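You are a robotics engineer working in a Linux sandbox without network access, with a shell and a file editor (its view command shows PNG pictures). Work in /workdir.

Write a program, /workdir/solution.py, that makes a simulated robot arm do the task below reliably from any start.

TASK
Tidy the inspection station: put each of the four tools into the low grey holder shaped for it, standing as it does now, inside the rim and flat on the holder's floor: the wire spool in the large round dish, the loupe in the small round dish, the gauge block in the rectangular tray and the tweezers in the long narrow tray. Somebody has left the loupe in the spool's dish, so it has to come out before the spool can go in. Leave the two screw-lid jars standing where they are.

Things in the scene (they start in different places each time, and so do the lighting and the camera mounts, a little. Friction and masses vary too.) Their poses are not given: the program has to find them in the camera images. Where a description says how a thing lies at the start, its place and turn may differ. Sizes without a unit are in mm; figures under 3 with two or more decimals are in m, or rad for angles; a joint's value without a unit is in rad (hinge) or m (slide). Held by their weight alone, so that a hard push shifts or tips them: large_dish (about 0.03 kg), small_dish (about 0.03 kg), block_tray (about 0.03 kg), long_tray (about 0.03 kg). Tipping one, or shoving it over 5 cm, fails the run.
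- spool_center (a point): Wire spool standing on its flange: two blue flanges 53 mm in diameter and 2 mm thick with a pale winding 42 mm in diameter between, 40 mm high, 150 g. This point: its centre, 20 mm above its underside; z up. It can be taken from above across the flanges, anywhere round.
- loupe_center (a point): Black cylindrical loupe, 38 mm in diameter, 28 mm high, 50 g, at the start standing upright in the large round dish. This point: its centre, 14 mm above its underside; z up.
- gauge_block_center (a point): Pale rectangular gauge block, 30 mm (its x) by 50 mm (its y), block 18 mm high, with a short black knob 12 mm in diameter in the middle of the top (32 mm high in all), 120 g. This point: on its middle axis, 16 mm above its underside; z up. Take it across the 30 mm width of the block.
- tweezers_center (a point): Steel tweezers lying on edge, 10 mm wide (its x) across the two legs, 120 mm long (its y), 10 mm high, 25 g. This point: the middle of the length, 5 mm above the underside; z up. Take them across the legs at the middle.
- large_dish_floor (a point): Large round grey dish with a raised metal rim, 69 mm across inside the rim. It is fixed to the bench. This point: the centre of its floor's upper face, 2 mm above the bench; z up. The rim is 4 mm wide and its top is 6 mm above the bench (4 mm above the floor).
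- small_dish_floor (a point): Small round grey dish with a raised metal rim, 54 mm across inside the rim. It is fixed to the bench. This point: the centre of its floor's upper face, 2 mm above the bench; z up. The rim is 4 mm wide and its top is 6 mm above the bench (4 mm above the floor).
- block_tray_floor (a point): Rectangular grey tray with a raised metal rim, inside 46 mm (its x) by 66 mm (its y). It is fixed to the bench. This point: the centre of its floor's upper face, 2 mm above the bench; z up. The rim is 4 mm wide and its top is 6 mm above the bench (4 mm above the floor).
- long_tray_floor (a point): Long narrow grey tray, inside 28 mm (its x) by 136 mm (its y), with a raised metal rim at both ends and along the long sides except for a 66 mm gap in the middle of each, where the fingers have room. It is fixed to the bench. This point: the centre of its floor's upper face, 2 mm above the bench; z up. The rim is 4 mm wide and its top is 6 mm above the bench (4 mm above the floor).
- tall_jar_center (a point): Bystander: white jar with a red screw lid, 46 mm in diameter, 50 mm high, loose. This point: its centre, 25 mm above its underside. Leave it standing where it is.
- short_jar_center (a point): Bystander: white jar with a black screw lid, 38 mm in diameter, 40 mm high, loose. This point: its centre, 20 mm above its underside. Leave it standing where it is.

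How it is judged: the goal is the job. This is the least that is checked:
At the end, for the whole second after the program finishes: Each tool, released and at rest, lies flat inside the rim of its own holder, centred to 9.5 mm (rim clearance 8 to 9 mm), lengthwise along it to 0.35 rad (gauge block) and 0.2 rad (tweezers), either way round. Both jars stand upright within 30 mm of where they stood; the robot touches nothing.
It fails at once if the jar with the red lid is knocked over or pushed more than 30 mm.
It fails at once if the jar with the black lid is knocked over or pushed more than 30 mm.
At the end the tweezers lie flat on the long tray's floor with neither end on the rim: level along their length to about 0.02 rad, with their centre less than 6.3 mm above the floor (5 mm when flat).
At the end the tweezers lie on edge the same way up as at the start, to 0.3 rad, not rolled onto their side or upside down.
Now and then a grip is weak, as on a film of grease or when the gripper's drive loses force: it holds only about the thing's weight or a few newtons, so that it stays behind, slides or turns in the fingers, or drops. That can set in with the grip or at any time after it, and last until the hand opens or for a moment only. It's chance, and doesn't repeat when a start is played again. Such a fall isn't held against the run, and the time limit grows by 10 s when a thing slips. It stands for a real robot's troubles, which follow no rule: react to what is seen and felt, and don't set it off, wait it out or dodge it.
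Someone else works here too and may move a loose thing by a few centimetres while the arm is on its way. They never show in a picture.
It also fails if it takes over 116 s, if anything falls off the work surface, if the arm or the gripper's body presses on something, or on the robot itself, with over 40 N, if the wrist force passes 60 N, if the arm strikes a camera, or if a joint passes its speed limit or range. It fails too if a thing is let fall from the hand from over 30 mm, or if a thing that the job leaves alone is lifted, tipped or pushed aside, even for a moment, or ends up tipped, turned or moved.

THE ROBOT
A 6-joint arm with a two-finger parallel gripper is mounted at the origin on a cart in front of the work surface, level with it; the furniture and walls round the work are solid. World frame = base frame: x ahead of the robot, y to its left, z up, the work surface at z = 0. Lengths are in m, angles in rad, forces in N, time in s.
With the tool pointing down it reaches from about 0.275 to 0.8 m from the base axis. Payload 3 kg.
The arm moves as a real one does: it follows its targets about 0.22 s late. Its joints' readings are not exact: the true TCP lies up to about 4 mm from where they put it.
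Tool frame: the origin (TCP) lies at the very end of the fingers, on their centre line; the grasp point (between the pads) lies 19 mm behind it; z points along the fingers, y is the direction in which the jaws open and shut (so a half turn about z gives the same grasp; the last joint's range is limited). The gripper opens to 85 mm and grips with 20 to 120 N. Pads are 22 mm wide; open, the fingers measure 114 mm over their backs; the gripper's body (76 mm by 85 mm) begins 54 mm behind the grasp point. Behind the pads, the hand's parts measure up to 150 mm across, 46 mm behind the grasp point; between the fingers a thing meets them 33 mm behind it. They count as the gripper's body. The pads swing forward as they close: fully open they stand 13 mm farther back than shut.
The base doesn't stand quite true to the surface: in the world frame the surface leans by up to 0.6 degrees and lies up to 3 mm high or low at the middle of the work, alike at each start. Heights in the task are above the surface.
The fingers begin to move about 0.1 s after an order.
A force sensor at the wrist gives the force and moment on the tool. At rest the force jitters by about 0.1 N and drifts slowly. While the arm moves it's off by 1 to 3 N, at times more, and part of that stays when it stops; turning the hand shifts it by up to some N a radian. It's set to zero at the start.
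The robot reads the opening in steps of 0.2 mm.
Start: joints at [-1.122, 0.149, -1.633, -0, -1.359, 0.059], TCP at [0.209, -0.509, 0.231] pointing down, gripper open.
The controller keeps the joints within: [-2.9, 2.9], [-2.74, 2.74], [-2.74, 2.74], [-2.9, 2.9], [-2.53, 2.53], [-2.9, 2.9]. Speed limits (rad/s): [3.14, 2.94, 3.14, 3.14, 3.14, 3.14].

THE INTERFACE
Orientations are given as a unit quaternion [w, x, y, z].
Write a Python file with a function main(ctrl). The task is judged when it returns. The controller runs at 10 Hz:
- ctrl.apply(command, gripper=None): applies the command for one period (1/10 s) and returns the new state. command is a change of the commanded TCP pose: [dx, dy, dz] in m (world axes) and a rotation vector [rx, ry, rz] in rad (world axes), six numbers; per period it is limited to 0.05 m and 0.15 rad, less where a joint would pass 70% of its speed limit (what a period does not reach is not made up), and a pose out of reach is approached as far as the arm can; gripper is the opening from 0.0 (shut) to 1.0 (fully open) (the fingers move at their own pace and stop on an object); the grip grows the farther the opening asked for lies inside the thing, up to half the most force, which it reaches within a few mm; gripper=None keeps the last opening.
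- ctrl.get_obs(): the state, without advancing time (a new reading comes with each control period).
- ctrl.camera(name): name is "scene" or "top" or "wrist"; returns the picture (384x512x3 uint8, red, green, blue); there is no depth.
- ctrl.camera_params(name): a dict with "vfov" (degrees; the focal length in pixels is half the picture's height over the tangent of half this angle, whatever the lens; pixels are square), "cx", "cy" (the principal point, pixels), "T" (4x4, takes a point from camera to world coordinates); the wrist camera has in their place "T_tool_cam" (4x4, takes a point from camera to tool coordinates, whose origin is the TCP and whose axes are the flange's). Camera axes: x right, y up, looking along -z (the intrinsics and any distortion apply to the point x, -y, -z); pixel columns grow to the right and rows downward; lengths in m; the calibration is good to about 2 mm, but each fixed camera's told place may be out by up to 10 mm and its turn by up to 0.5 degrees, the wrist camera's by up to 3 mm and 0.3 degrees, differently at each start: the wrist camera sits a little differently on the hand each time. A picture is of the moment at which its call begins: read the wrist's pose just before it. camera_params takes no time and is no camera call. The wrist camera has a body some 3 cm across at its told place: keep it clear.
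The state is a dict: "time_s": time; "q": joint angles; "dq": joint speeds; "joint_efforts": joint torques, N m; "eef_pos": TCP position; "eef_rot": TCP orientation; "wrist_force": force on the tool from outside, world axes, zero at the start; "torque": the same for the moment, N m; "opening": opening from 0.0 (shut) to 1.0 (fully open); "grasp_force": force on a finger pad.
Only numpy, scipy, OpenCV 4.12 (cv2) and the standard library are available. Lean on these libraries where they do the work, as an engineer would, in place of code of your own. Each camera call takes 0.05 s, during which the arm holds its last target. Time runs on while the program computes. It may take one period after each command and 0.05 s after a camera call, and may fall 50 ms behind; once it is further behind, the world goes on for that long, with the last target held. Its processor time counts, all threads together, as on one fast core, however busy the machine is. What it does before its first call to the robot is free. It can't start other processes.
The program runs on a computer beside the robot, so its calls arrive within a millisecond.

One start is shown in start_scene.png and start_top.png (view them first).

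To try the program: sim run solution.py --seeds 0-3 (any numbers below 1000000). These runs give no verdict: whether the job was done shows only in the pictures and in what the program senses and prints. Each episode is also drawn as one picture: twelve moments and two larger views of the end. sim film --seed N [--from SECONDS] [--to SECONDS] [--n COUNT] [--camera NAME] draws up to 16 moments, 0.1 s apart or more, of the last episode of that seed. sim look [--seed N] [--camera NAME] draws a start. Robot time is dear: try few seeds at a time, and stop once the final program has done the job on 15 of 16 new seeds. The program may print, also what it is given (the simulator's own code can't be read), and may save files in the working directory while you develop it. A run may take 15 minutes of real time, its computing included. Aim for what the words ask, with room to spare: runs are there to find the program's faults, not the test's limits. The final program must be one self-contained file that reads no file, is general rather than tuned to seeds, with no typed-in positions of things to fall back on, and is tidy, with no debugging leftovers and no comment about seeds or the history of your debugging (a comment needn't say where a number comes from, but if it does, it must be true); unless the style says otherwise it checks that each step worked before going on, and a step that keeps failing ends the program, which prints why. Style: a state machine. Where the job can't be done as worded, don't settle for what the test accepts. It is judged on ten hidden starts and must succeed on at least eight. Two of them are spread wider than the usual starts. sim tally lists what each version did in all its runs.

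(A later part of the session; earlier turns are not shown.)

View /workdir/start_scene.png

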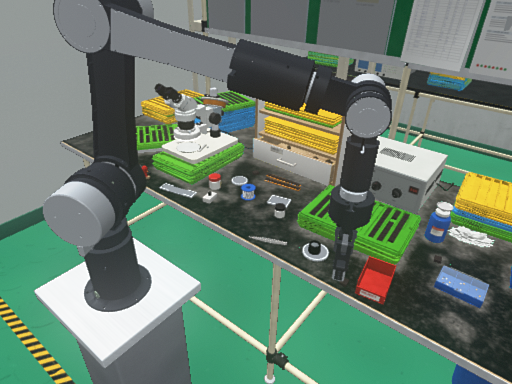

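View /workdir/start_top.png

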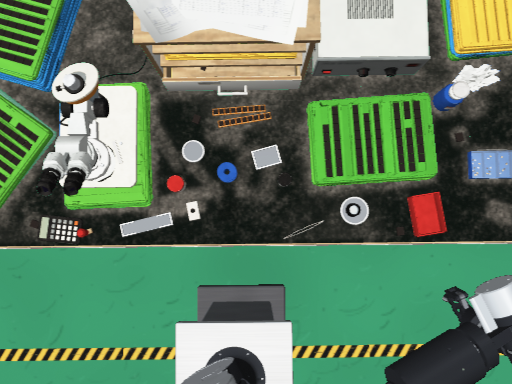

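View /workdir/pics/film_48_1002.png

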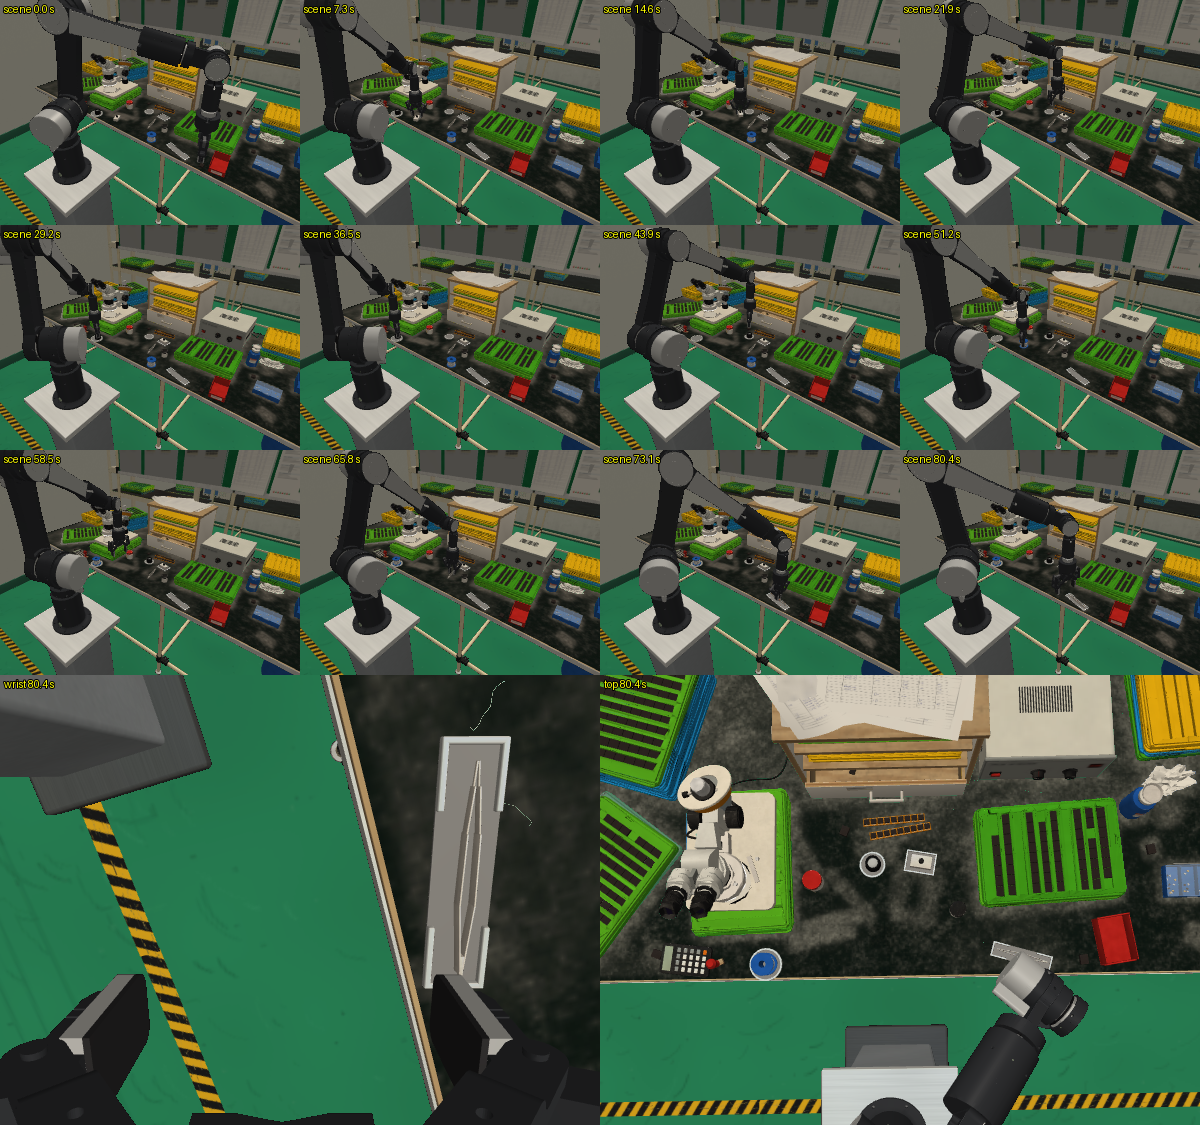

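```bash
cd /workdir && md5sum solution.py && sim run solution.py --seeds 1004-1009
```

```text
00bba55a041c1eb8e1e8b76c90725941  solution.py
seed 1004: ran (66.0 s, 1.3 s of it while the program computed)
  peaks (forces smoothed over 0.04 s; joint_speed as a share of its limit): {'wrist_N': 19.16, 'joint_speed': 0.38}; upsets: ['spool was moved 32 mm at 7.1 s']
  printed:
    36.5 s: spool: has moved
    64.7 s: all four tools lie in their holders
seed 1005: ran (93.32 s, 1.52 s of it while the program computed)
  peaks (forces smoothed over 0.04 s; joint_speed as a share of its limit): {'wrist_N': 28.51, 'joint_speed': 0.42}
  printed:
    58.5 s: tweezers: fell from the fingers
    60.3 s: tweezers: not in its holder yet
    73.5 s: tweezers: slipped in the fingers
    75.3 s: tweezers: not in its holder yet
    92.0 s: all four tools lie in their holders
seed 1006: ran (67.27 s, 1.37 s of it while the program computed)
  peaks (forces smoothed over 0.04 s; joint_speed as a share of its limit): {'wrist_N': 23.38, 'joint_speed': 0.3}; upsets: ['spool was moved 27 mm at 4.5 s']
  printed:
    65.9 s: all four tools lie in their holders
seed 1007: ran (77.96 s, 1.46 s of it while the program computed)
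  peaks (forces smoothed over 0.04 s; joint_speed as a share of its limit): {'wrist_N': 36.13, 'joint_speed': 0.37}; upsets: ['spool was moved 19 mm at 4.5 s']
  printed:
    29.6 s: loupe: slipped in the fingers
    31.4 s: loupe: not in its holder yet
    76.6 s: all four tools lie in their holders
seed 1008: ran (69.35 s, 1.35 s of it while the program computed)
  peaks (forces smoothed over 0.04 s; joint_speed as a share of its limit): {'wrist_N': 19.76, 'joint_speed': 0.51}; upsets: ['spool was moved 19 mm at 4.9 s']
  printed:
    68.0 s: all four tools lie in their holders
seed 1009: ran (68.28 s, 1.38 s of it while the program computed)
  peaks (forces smoothed over 0.04 s; joint_speed as a share of its limit): {'wrist_N': 19.72, 'joint_speed': 0.38}; upsets: ['spool was moved 32 mm at 6.5 s']
  printed:
    37.3 s: spool: has moved
    66.9 s: all four tools lie in their holders
seed 1004 drawn, picture: /workdir/pics/film_54_1004.png
seed 1005 drawn, picture: /workdir/pics/film_54_1005.png
seed 1006 drawn, picture: /workdir/pics/film_54_1006.png
seed 1007 drawn, picture: /workdir/pics/film_54_1007.png
seed 1008 drawn, picture: /workdir/pics/film_54_1008.png
seed 1009 drawn, picture: /workdir/pics/film_54_1009.png
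6 run
```

```bash
cd /workdir && cat > mont.py <<'E'
import sys,glob,cv2,numpy as np
rows=[]
for s in sys.argv[1:]:
    f=sorted(glob.glob(f'pics/film_*_{s}.png'),key=lambda p:int(p.split('_')[1]))[-1]
    im=cv2.imread(f)
    w=cv2.resize(im[675:1125,:600],(560,420)); t=cv2.resize(im[790:1000,700:1120],(840,420),interpolation=cv2.INTER_CUBIC)
    r=np.hstack([w,t]); cv2.putText(r,s,(570,30),0,1,(0,255,255),2); rows.append(r)
cv2.imwrite('e.png',np.vstack(rows))
E
python3 mont.py 1000 1001 1003 && cp e.png e1.png && python3 mont.py 1004 1005 1006 && cp e.png e2.png && python3 mont.py 1007 1008 1009 && cp e.png e3.png; sim film --seed 1005 --from 55 --to 62 --n 16 --camera wrist
```

View /workdir/e1.png

View /workdir/e2.png

View /workdir/e3.png

```text
picture: /workdir/pics/part_3_1005.png
```

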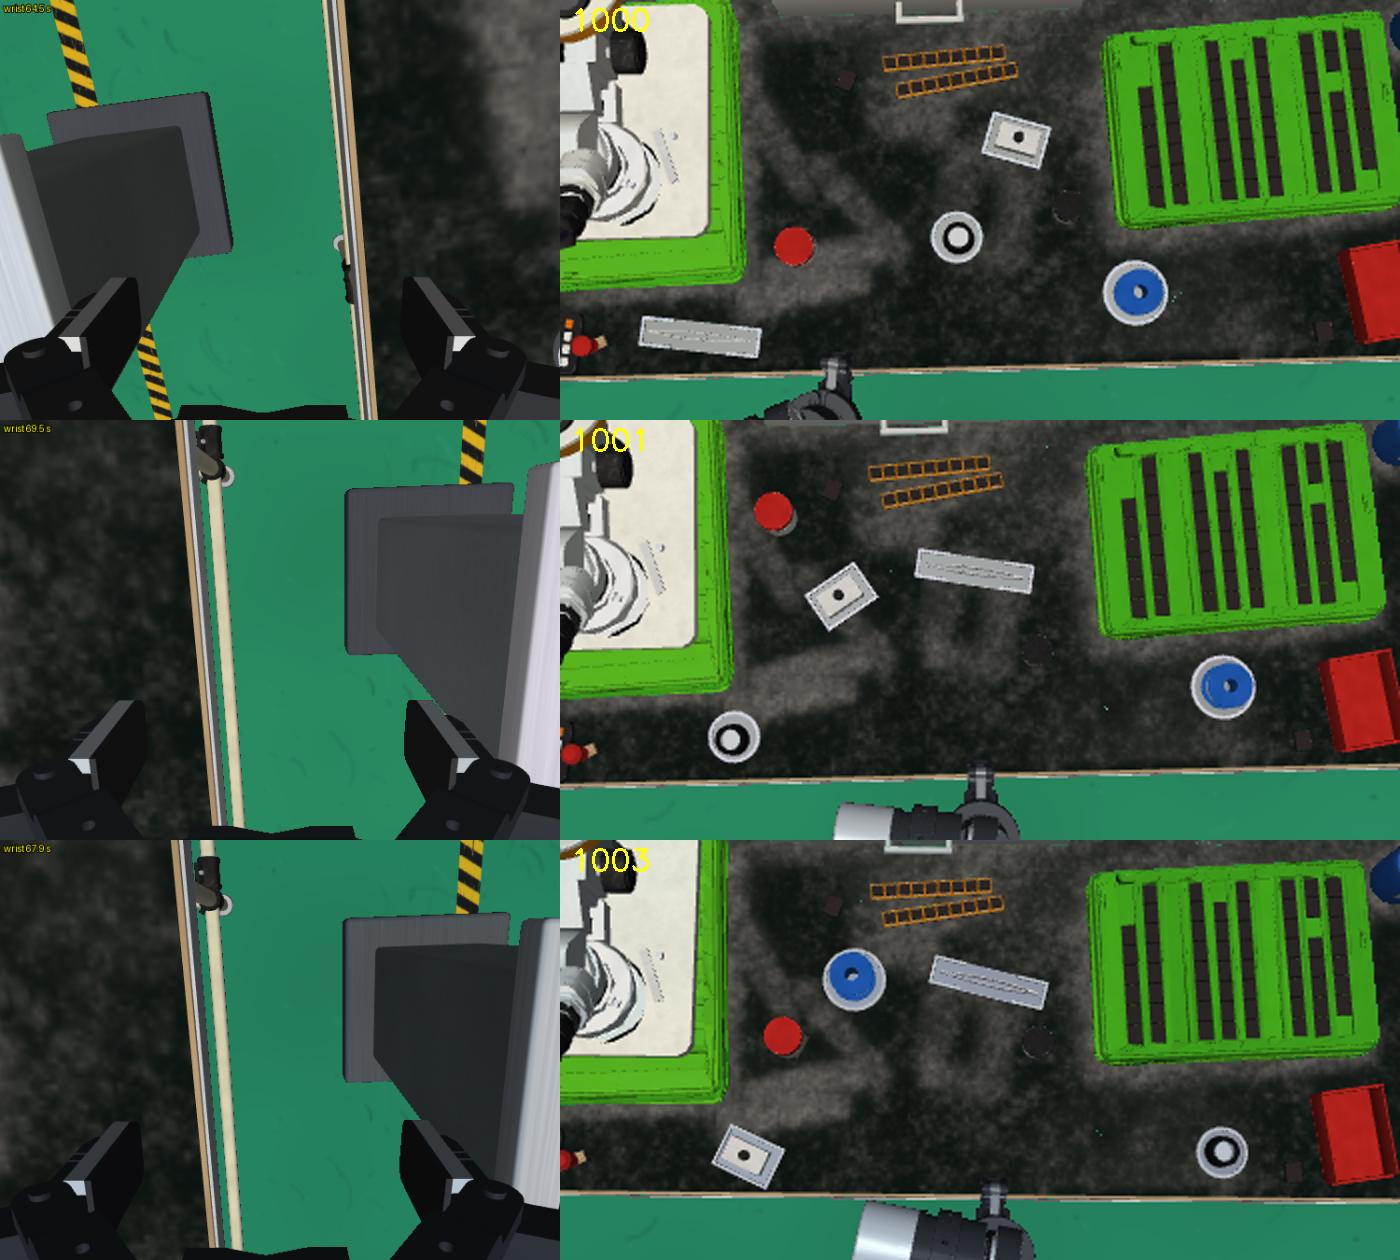

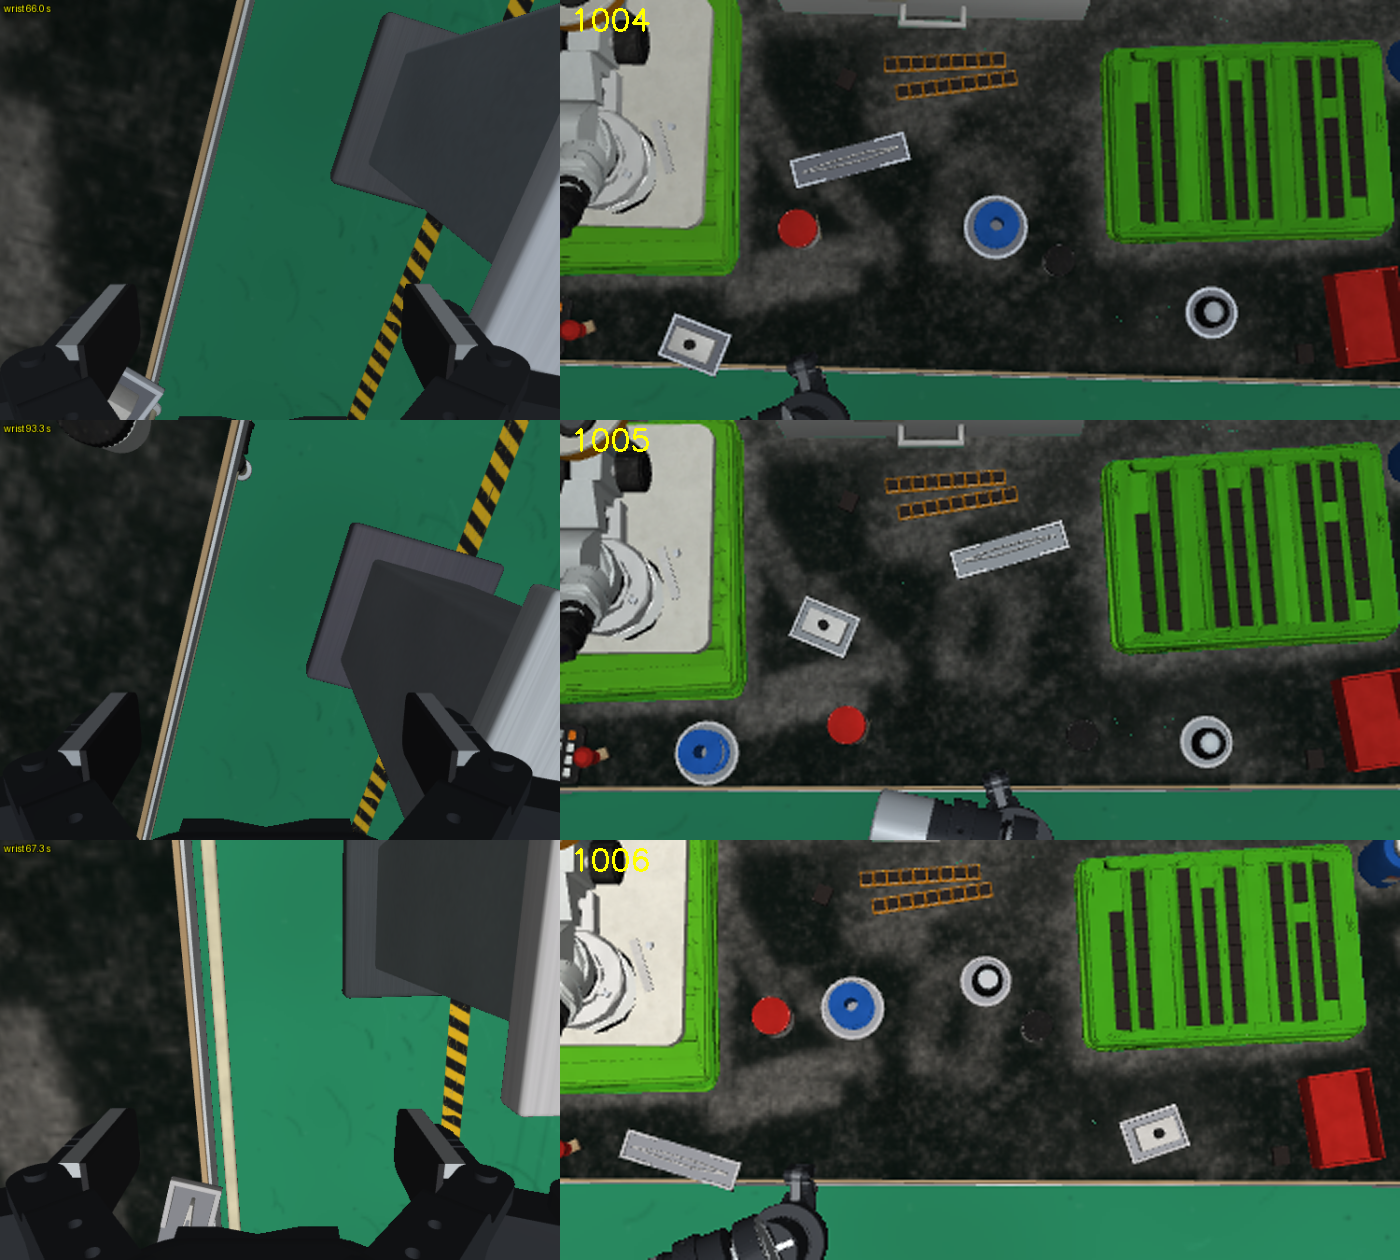

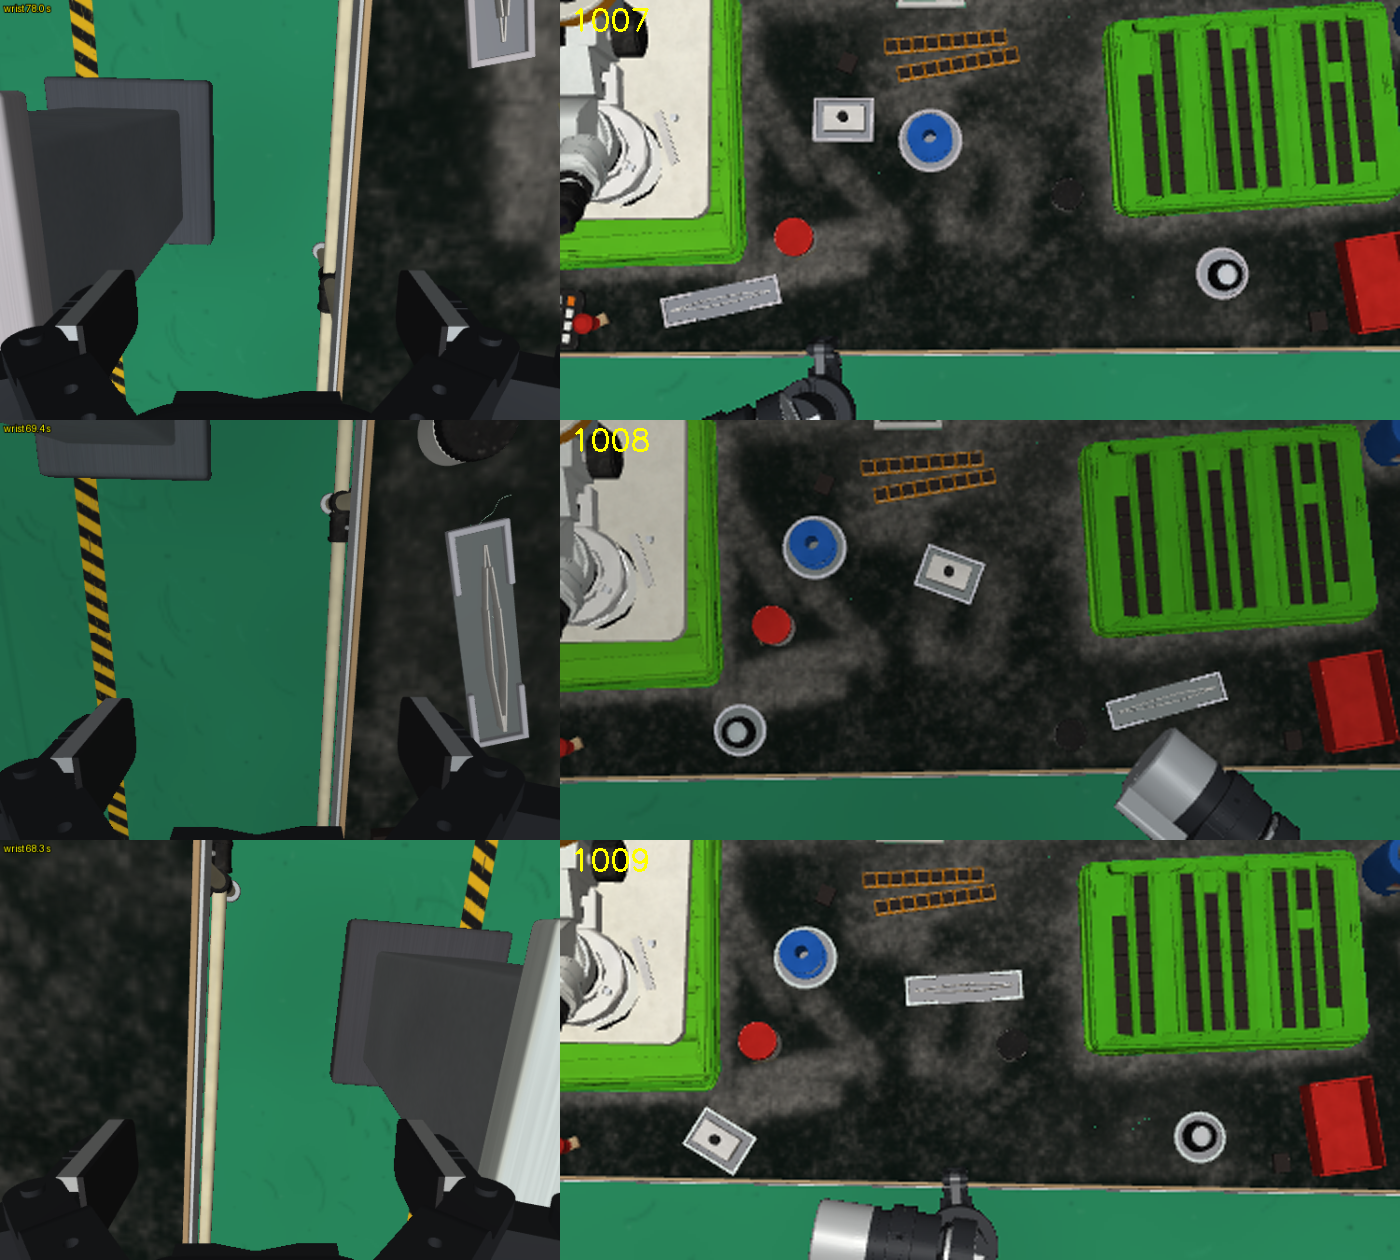

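View /workdir/pics/part_3_1005.png

```bash
cd /workdir && sim film --seed 1005 --from 64 --to 75 --n 16 --camera wrist; sim film --seed 1005 --from 78 --to 91 --n 16 --camera wrist
```

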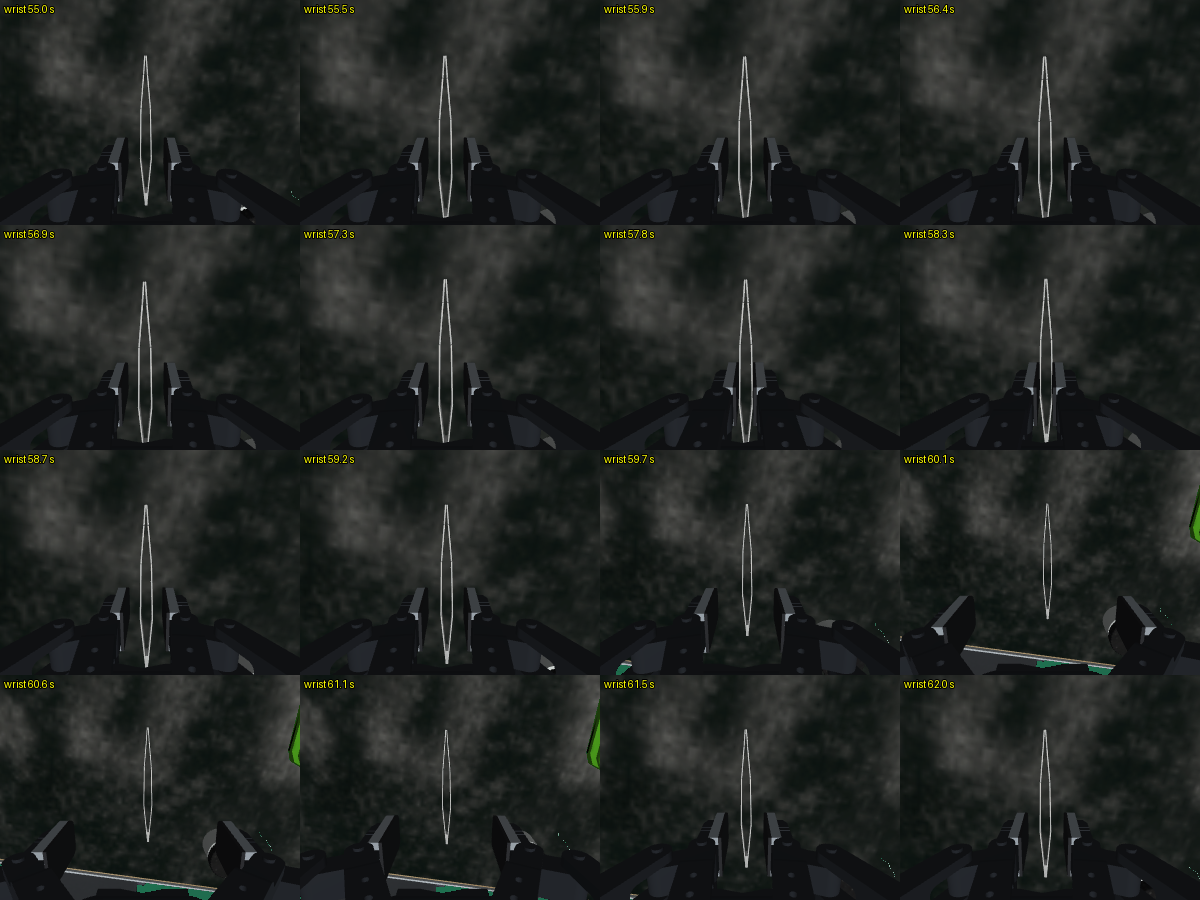

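```text
picture: /workdir/pics/part_4_1005.png
picture: /workdir/pics/part_5_1005.png
```

View /workdir/pics/part_4_1005.png

View /workdir/pics/part_5_1005.png

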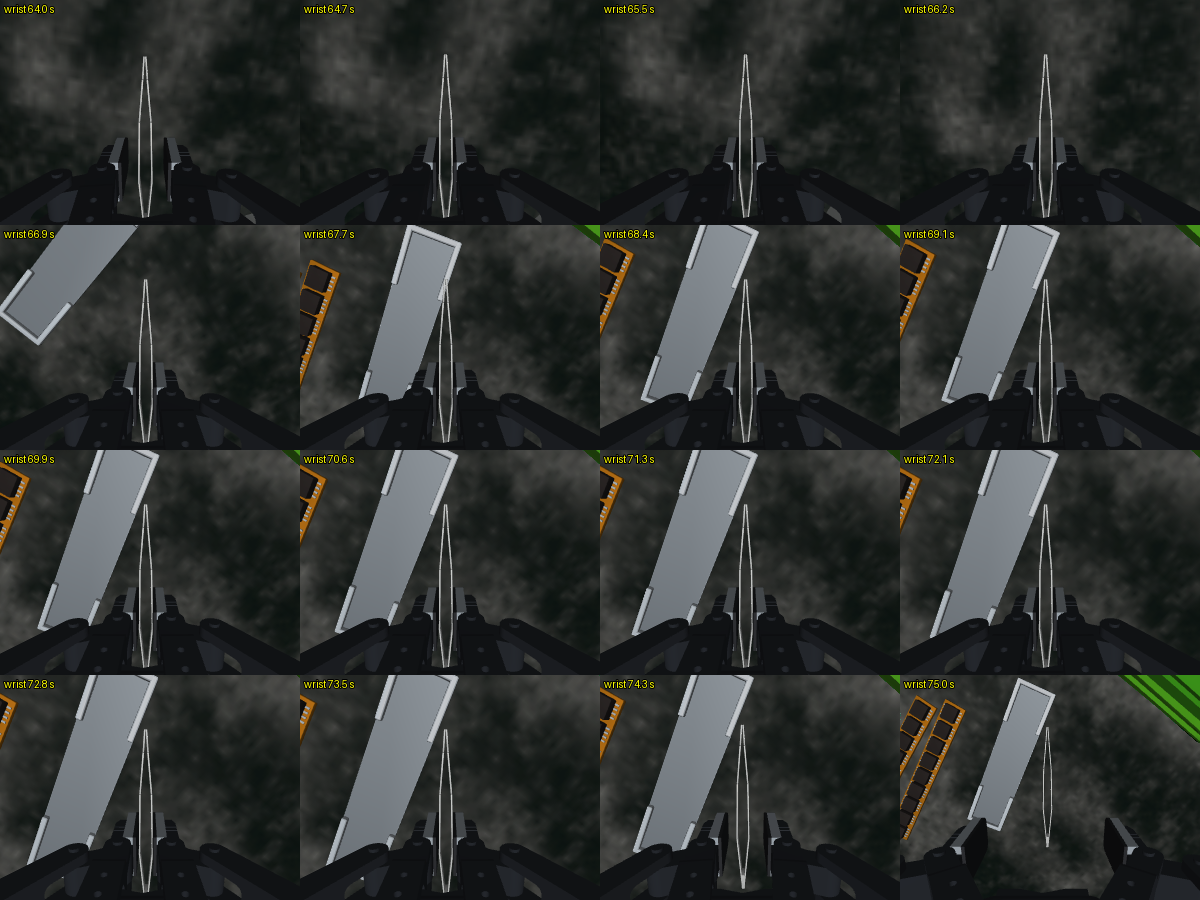

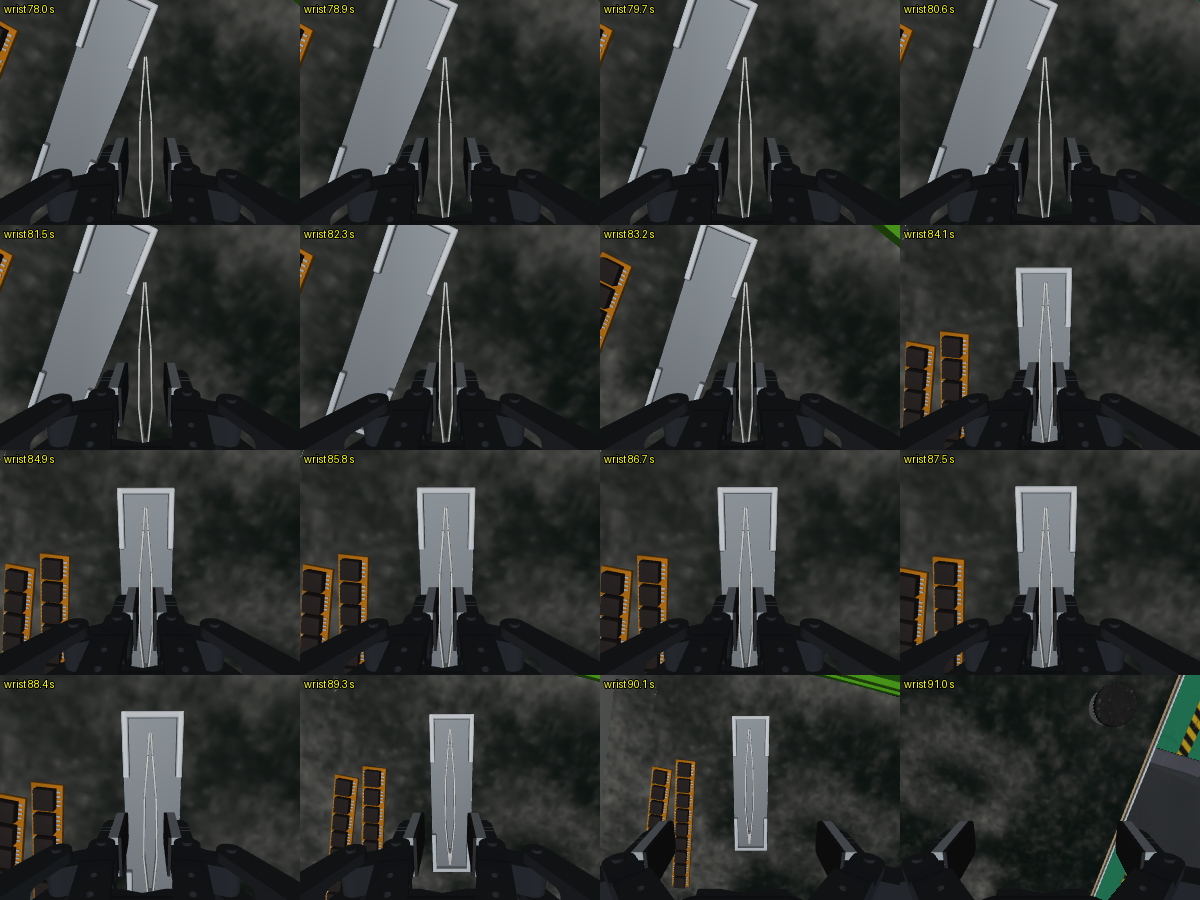

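```bash
cd /workdir && sim run solution.py --seeds 1010-1015 && python3 mont.py 1010 1011 1012 && cp e.png e1.png && python3 mont.py 1013 1014 1015 && cp e.png e2.png
```

```text
seed 1010: ran (77.47 s, 2.87 s of it while the program computed)
  peaks (forces smoothed over 0.04 s; joint_speed as a share of its limit): {'wrist_N': 25.4, 'joint_speed': 0.35}
  printed:
    58.9 s: tweezers: not in its holder yet
    61.4 s: tweezers: not under the hand
    73.4 s: tweezers: not in its holder yet
    73.8 s: tweezers: not where it was last seen
    Stopped: the top camera does not see the tweezers standing on the bench.
seed 1011: ran (64.95 s, 1.35 s of it while the program computed)
  peaks (forces smoothed over 0.04 s; joint_speed as a share of its limit): {'wrist_N': 21.98, 'joint_speed': 0.46}; upsets: ['spool was moved 32 mm at 14.4 s']
  printed:
    36.4 s: spool: has moved
    63.6 s: all four tools lie in their holders
seed 1012: ran (67.18 s, 1.33 s of it while the program computed)
  peaks (forces smoothed over 0.04 s; joint_speed as a share of its limit): {'wrist_N': 24.34, 'joint_speed': 0.44}
  printed:
    65.8 s: all four tools lie in their holders
seed 1013: ran (91.52 s, 1.27 s of it while the program computed)
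  peaks (forces smoothed over 0.04 s; joint_speed as a share of its limit): {'wrist_N': 24.15, 'joint_speed': 0.34}; upsets: ['spool was moved 30 mm at 5.3 s']
  printed:
    31.1 s: loupe: slipped in the fingers
    33.0 s: loupe: not in its holder yet
    47.5 s: spool: has moved
    73.7 s: tweezers: slipped in the fingers
    75.6 s: tweezers: not in its holder yet
    90.2 s: all four tools lie in their holders
seed 1014: ran (60.53 s, 1.43 s of it while the program computed)
  peaks (forces smoothed over 0.04 s; joint_speed as a share of its limit): {'wrist_N': 17.57, 'joint_speed': 0.42}
  printed:
    59.2 s: all four tools lie in their holders
seed 1015: ran (76.51 s, 1.26 s of it while the program computed)
  peaks (forces smoothed over 0.04 s; joint_speed as a share of its limit): {'wrist_N': 24.72, 'joint_speed': 0.55}; upsets: ['spool was moved 29 mm at 14.1 s']
  printed:
    29.5 s: loupe: slipped in the fingers
    31.3 s: loupe: not in its holder yet
    45.0 s: spool: has moved
    75.2 s: all four tools lie in their holders
seed 1010 drawn, picture: /workdir/pics/film_60_1010.png
seed 1011 drawn, picture: /workdir/pics/film_60_1011.png
seed 1012 drawn, picture: /workdir/pics/film_60_1012.png
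seed 1013 drawn, picture: /workdir/pics/film_60_1013.png
seed 1014 drawn, picture: /workdir/pics/film_60_1014.png
seed 1015 drawn, picture: /workdir/pics/film_60_1015.png
6 run
```

View /workdir/e1.png

View /workdir/e2.png

```bash
cd /workdir && sim film --seed 1010 --from 50 --to 62 --n 16 --camera wrist; sim film --seed 1010 --from 62 --to 75 --n 16 --camera wrist
```

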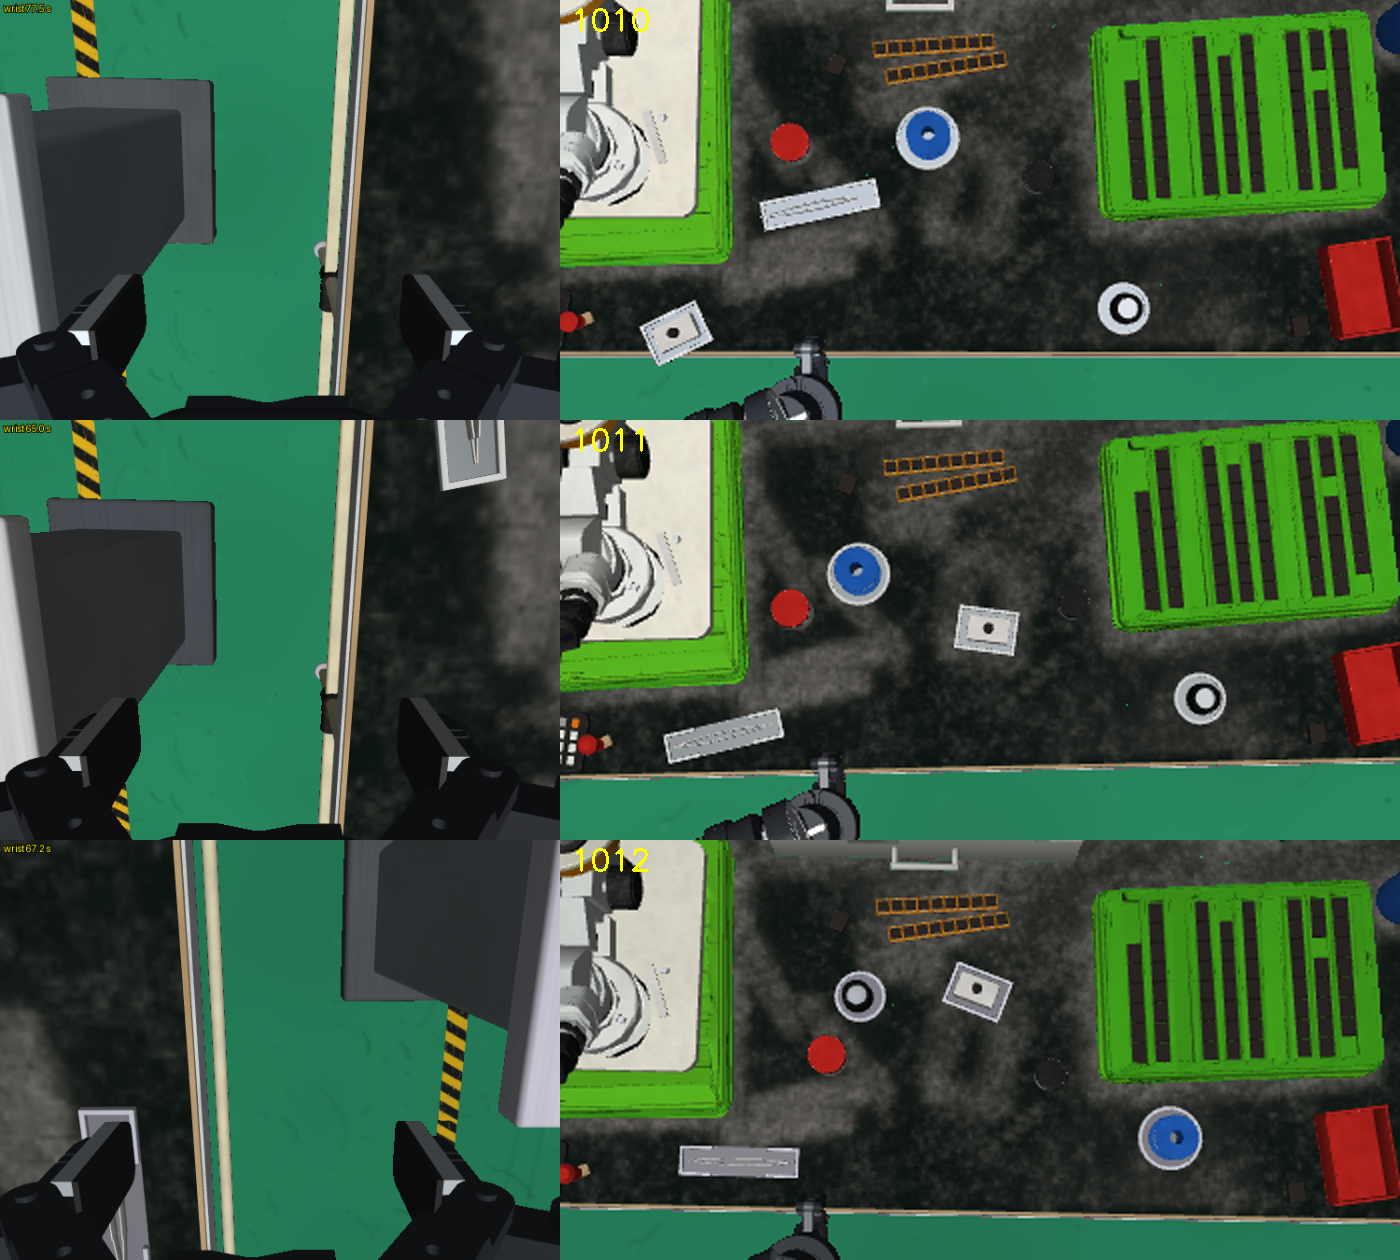

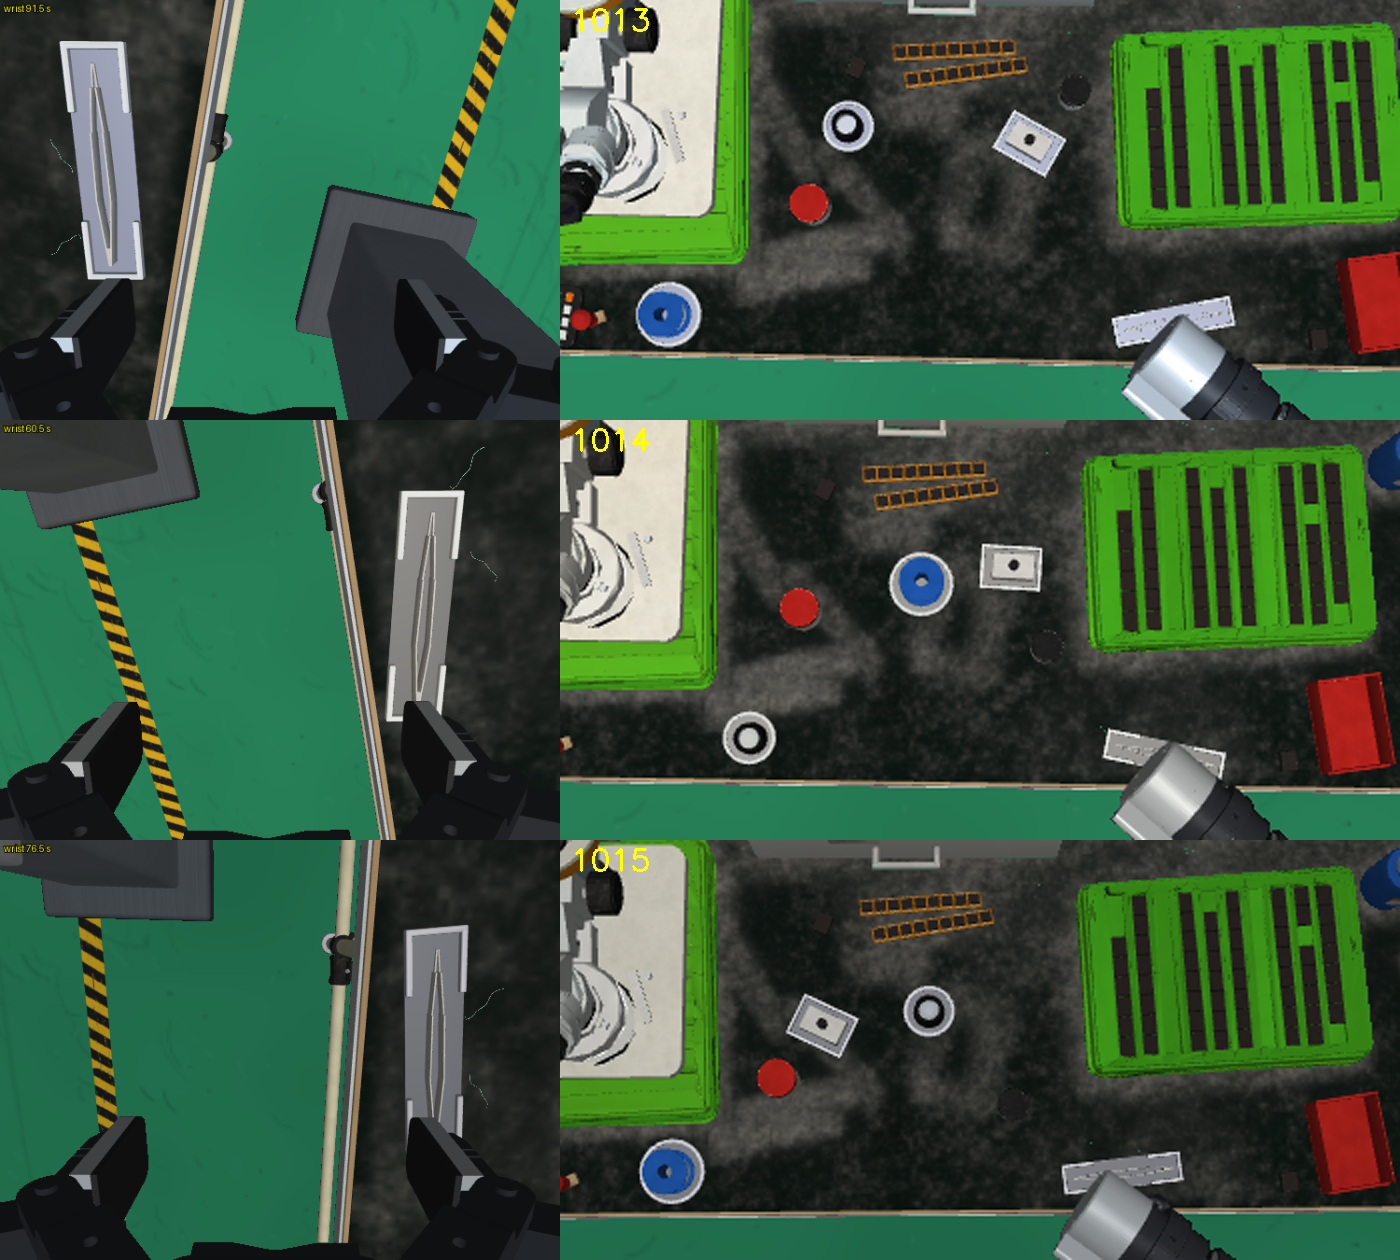

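```text
picture: /workdir/pics/part_6_1010.png
picture: /workdir/pics/part_7_1010.png
```

View /workdir/pics/part_6_1010.png

View /workdir/pics/part_7_1010.png

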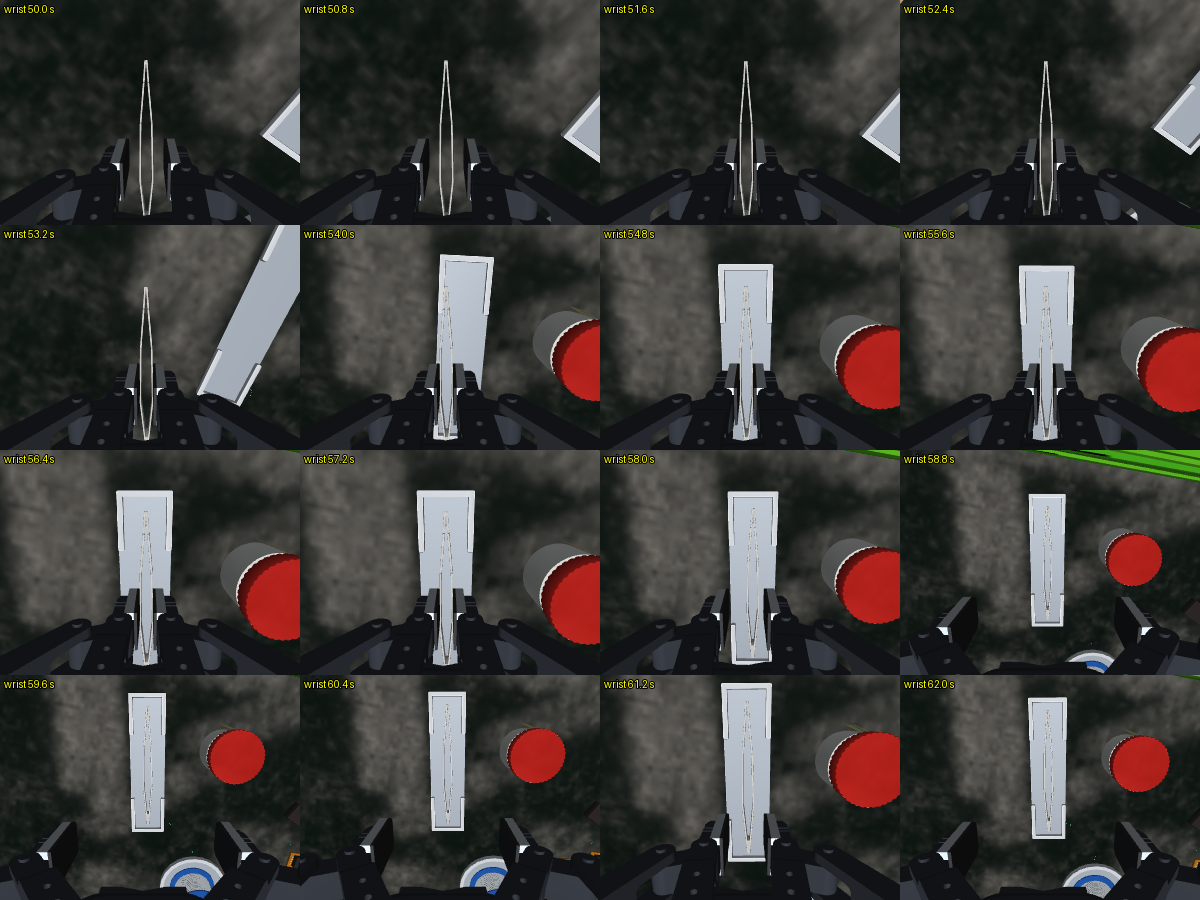

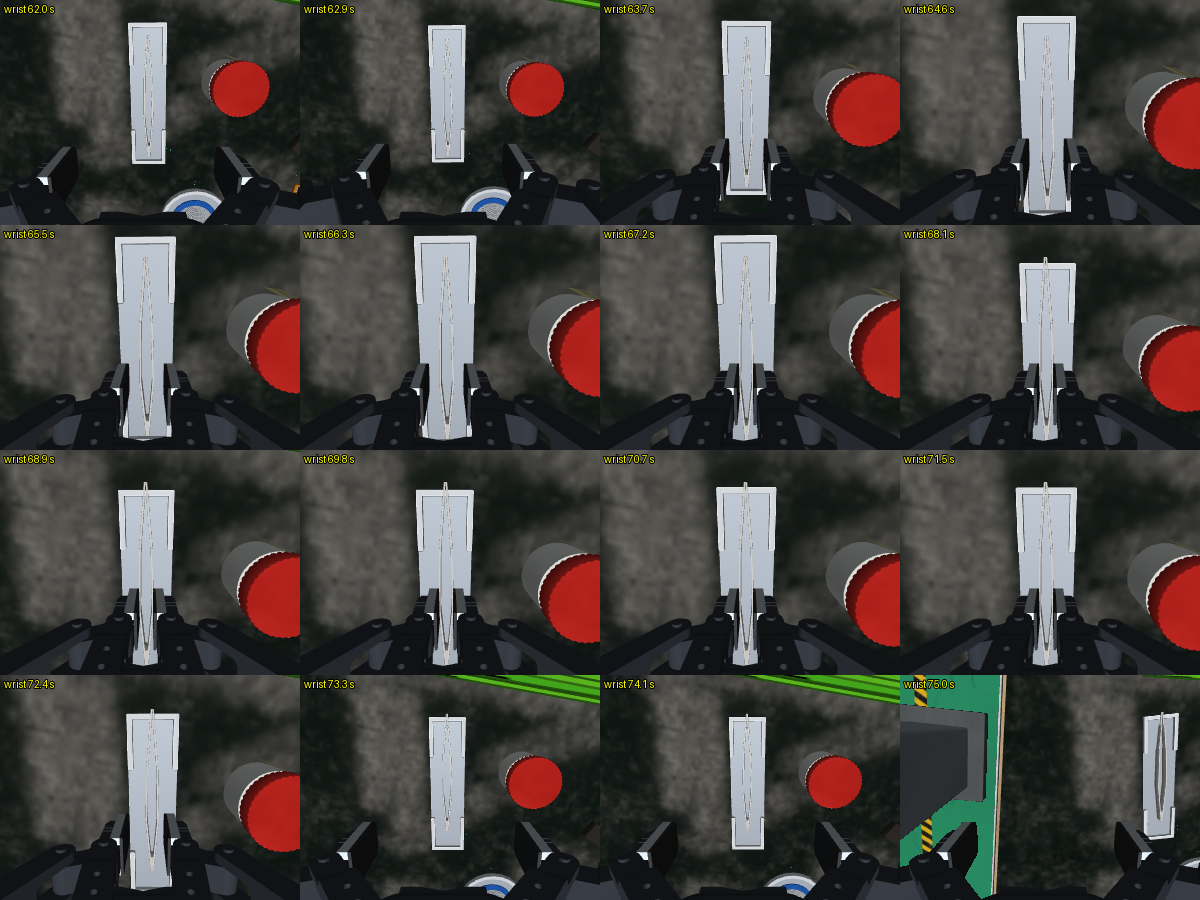

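```bash
cd /workdir && md5sum solution.py && sim tally | tail -40; grep -nE "seed|open\(|imwrite|pickle|debug" solution.py
```

```text
00bba55a041c1eb8e1e8b76c90725941  solution.py
versions 1-7: 7 runs
version 8, run.py: 3 runs, on seeds 3-5; peak wrist force 35 N, highest fall 0 mm, largest shift of a thing to be left alone 0 mm
version 9, p3.py: 12 runs, on seeds 0-11; peak wrist force 0 N, highest fall 0 mm, largest shift of a thing to be left alone 0 mm
version 10, run.py: 2 runs, on seeds 4-5; peak wrist force 1 N, highest fall 0 mm, largest shift of a thing to be left alone 0 mm
version 11, run.py: 4 runs, on seeds 2-5; peak wrist force 30 N, highest fall 0 mm, largest shift of a thing to be left alone 0 mm
version 12, run.py: 1 runs, on seeds 3; peak wrist force 28 N, highest fall 14 mm, largest shift of a thing to be left alone 0 mm
version 13, run.py: 2 runs, on seeds 6-7; peak wrist force 27 N, highest fall 8 mm, largest shift of a thing to be left alone 0 mm
version 14, run.py: 2 runs, on seeds 8-9; peak wrist force 25 N, highest fall 10 mm, largest shift of a thing to be left alone 0 mm
version 15, run.py: 2 runs, on seeds 11,15; peak wrist force 26 N, highest fall 8 mm, largest shift of a thing to be left alone 2 mm
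version 16, run.py: 4 runs, on seeds 15,22-23,37; peak wrist force 31 N, highest fall 0 mm, largest shift of a thing to be left alone 4 mm
version 17, run.py: 1 runs, on seeds 15; peak wrist force 21 N, highest fall 0 mm, largest shift of a thing to be left alone 4 mm
version 18, run.py: 4 runs, on seeds 11,15,30,94; peak wrist force 25 N, highest fall 1 mm, largest shift of a thing to be left alone 0 mm
version 19, solution.py as it stands: 16 runs, on seeds 1000-1015; peak wrist force 38 N, highest fall 0 mm, largest shift of a thing to be left alone 0 mm
```

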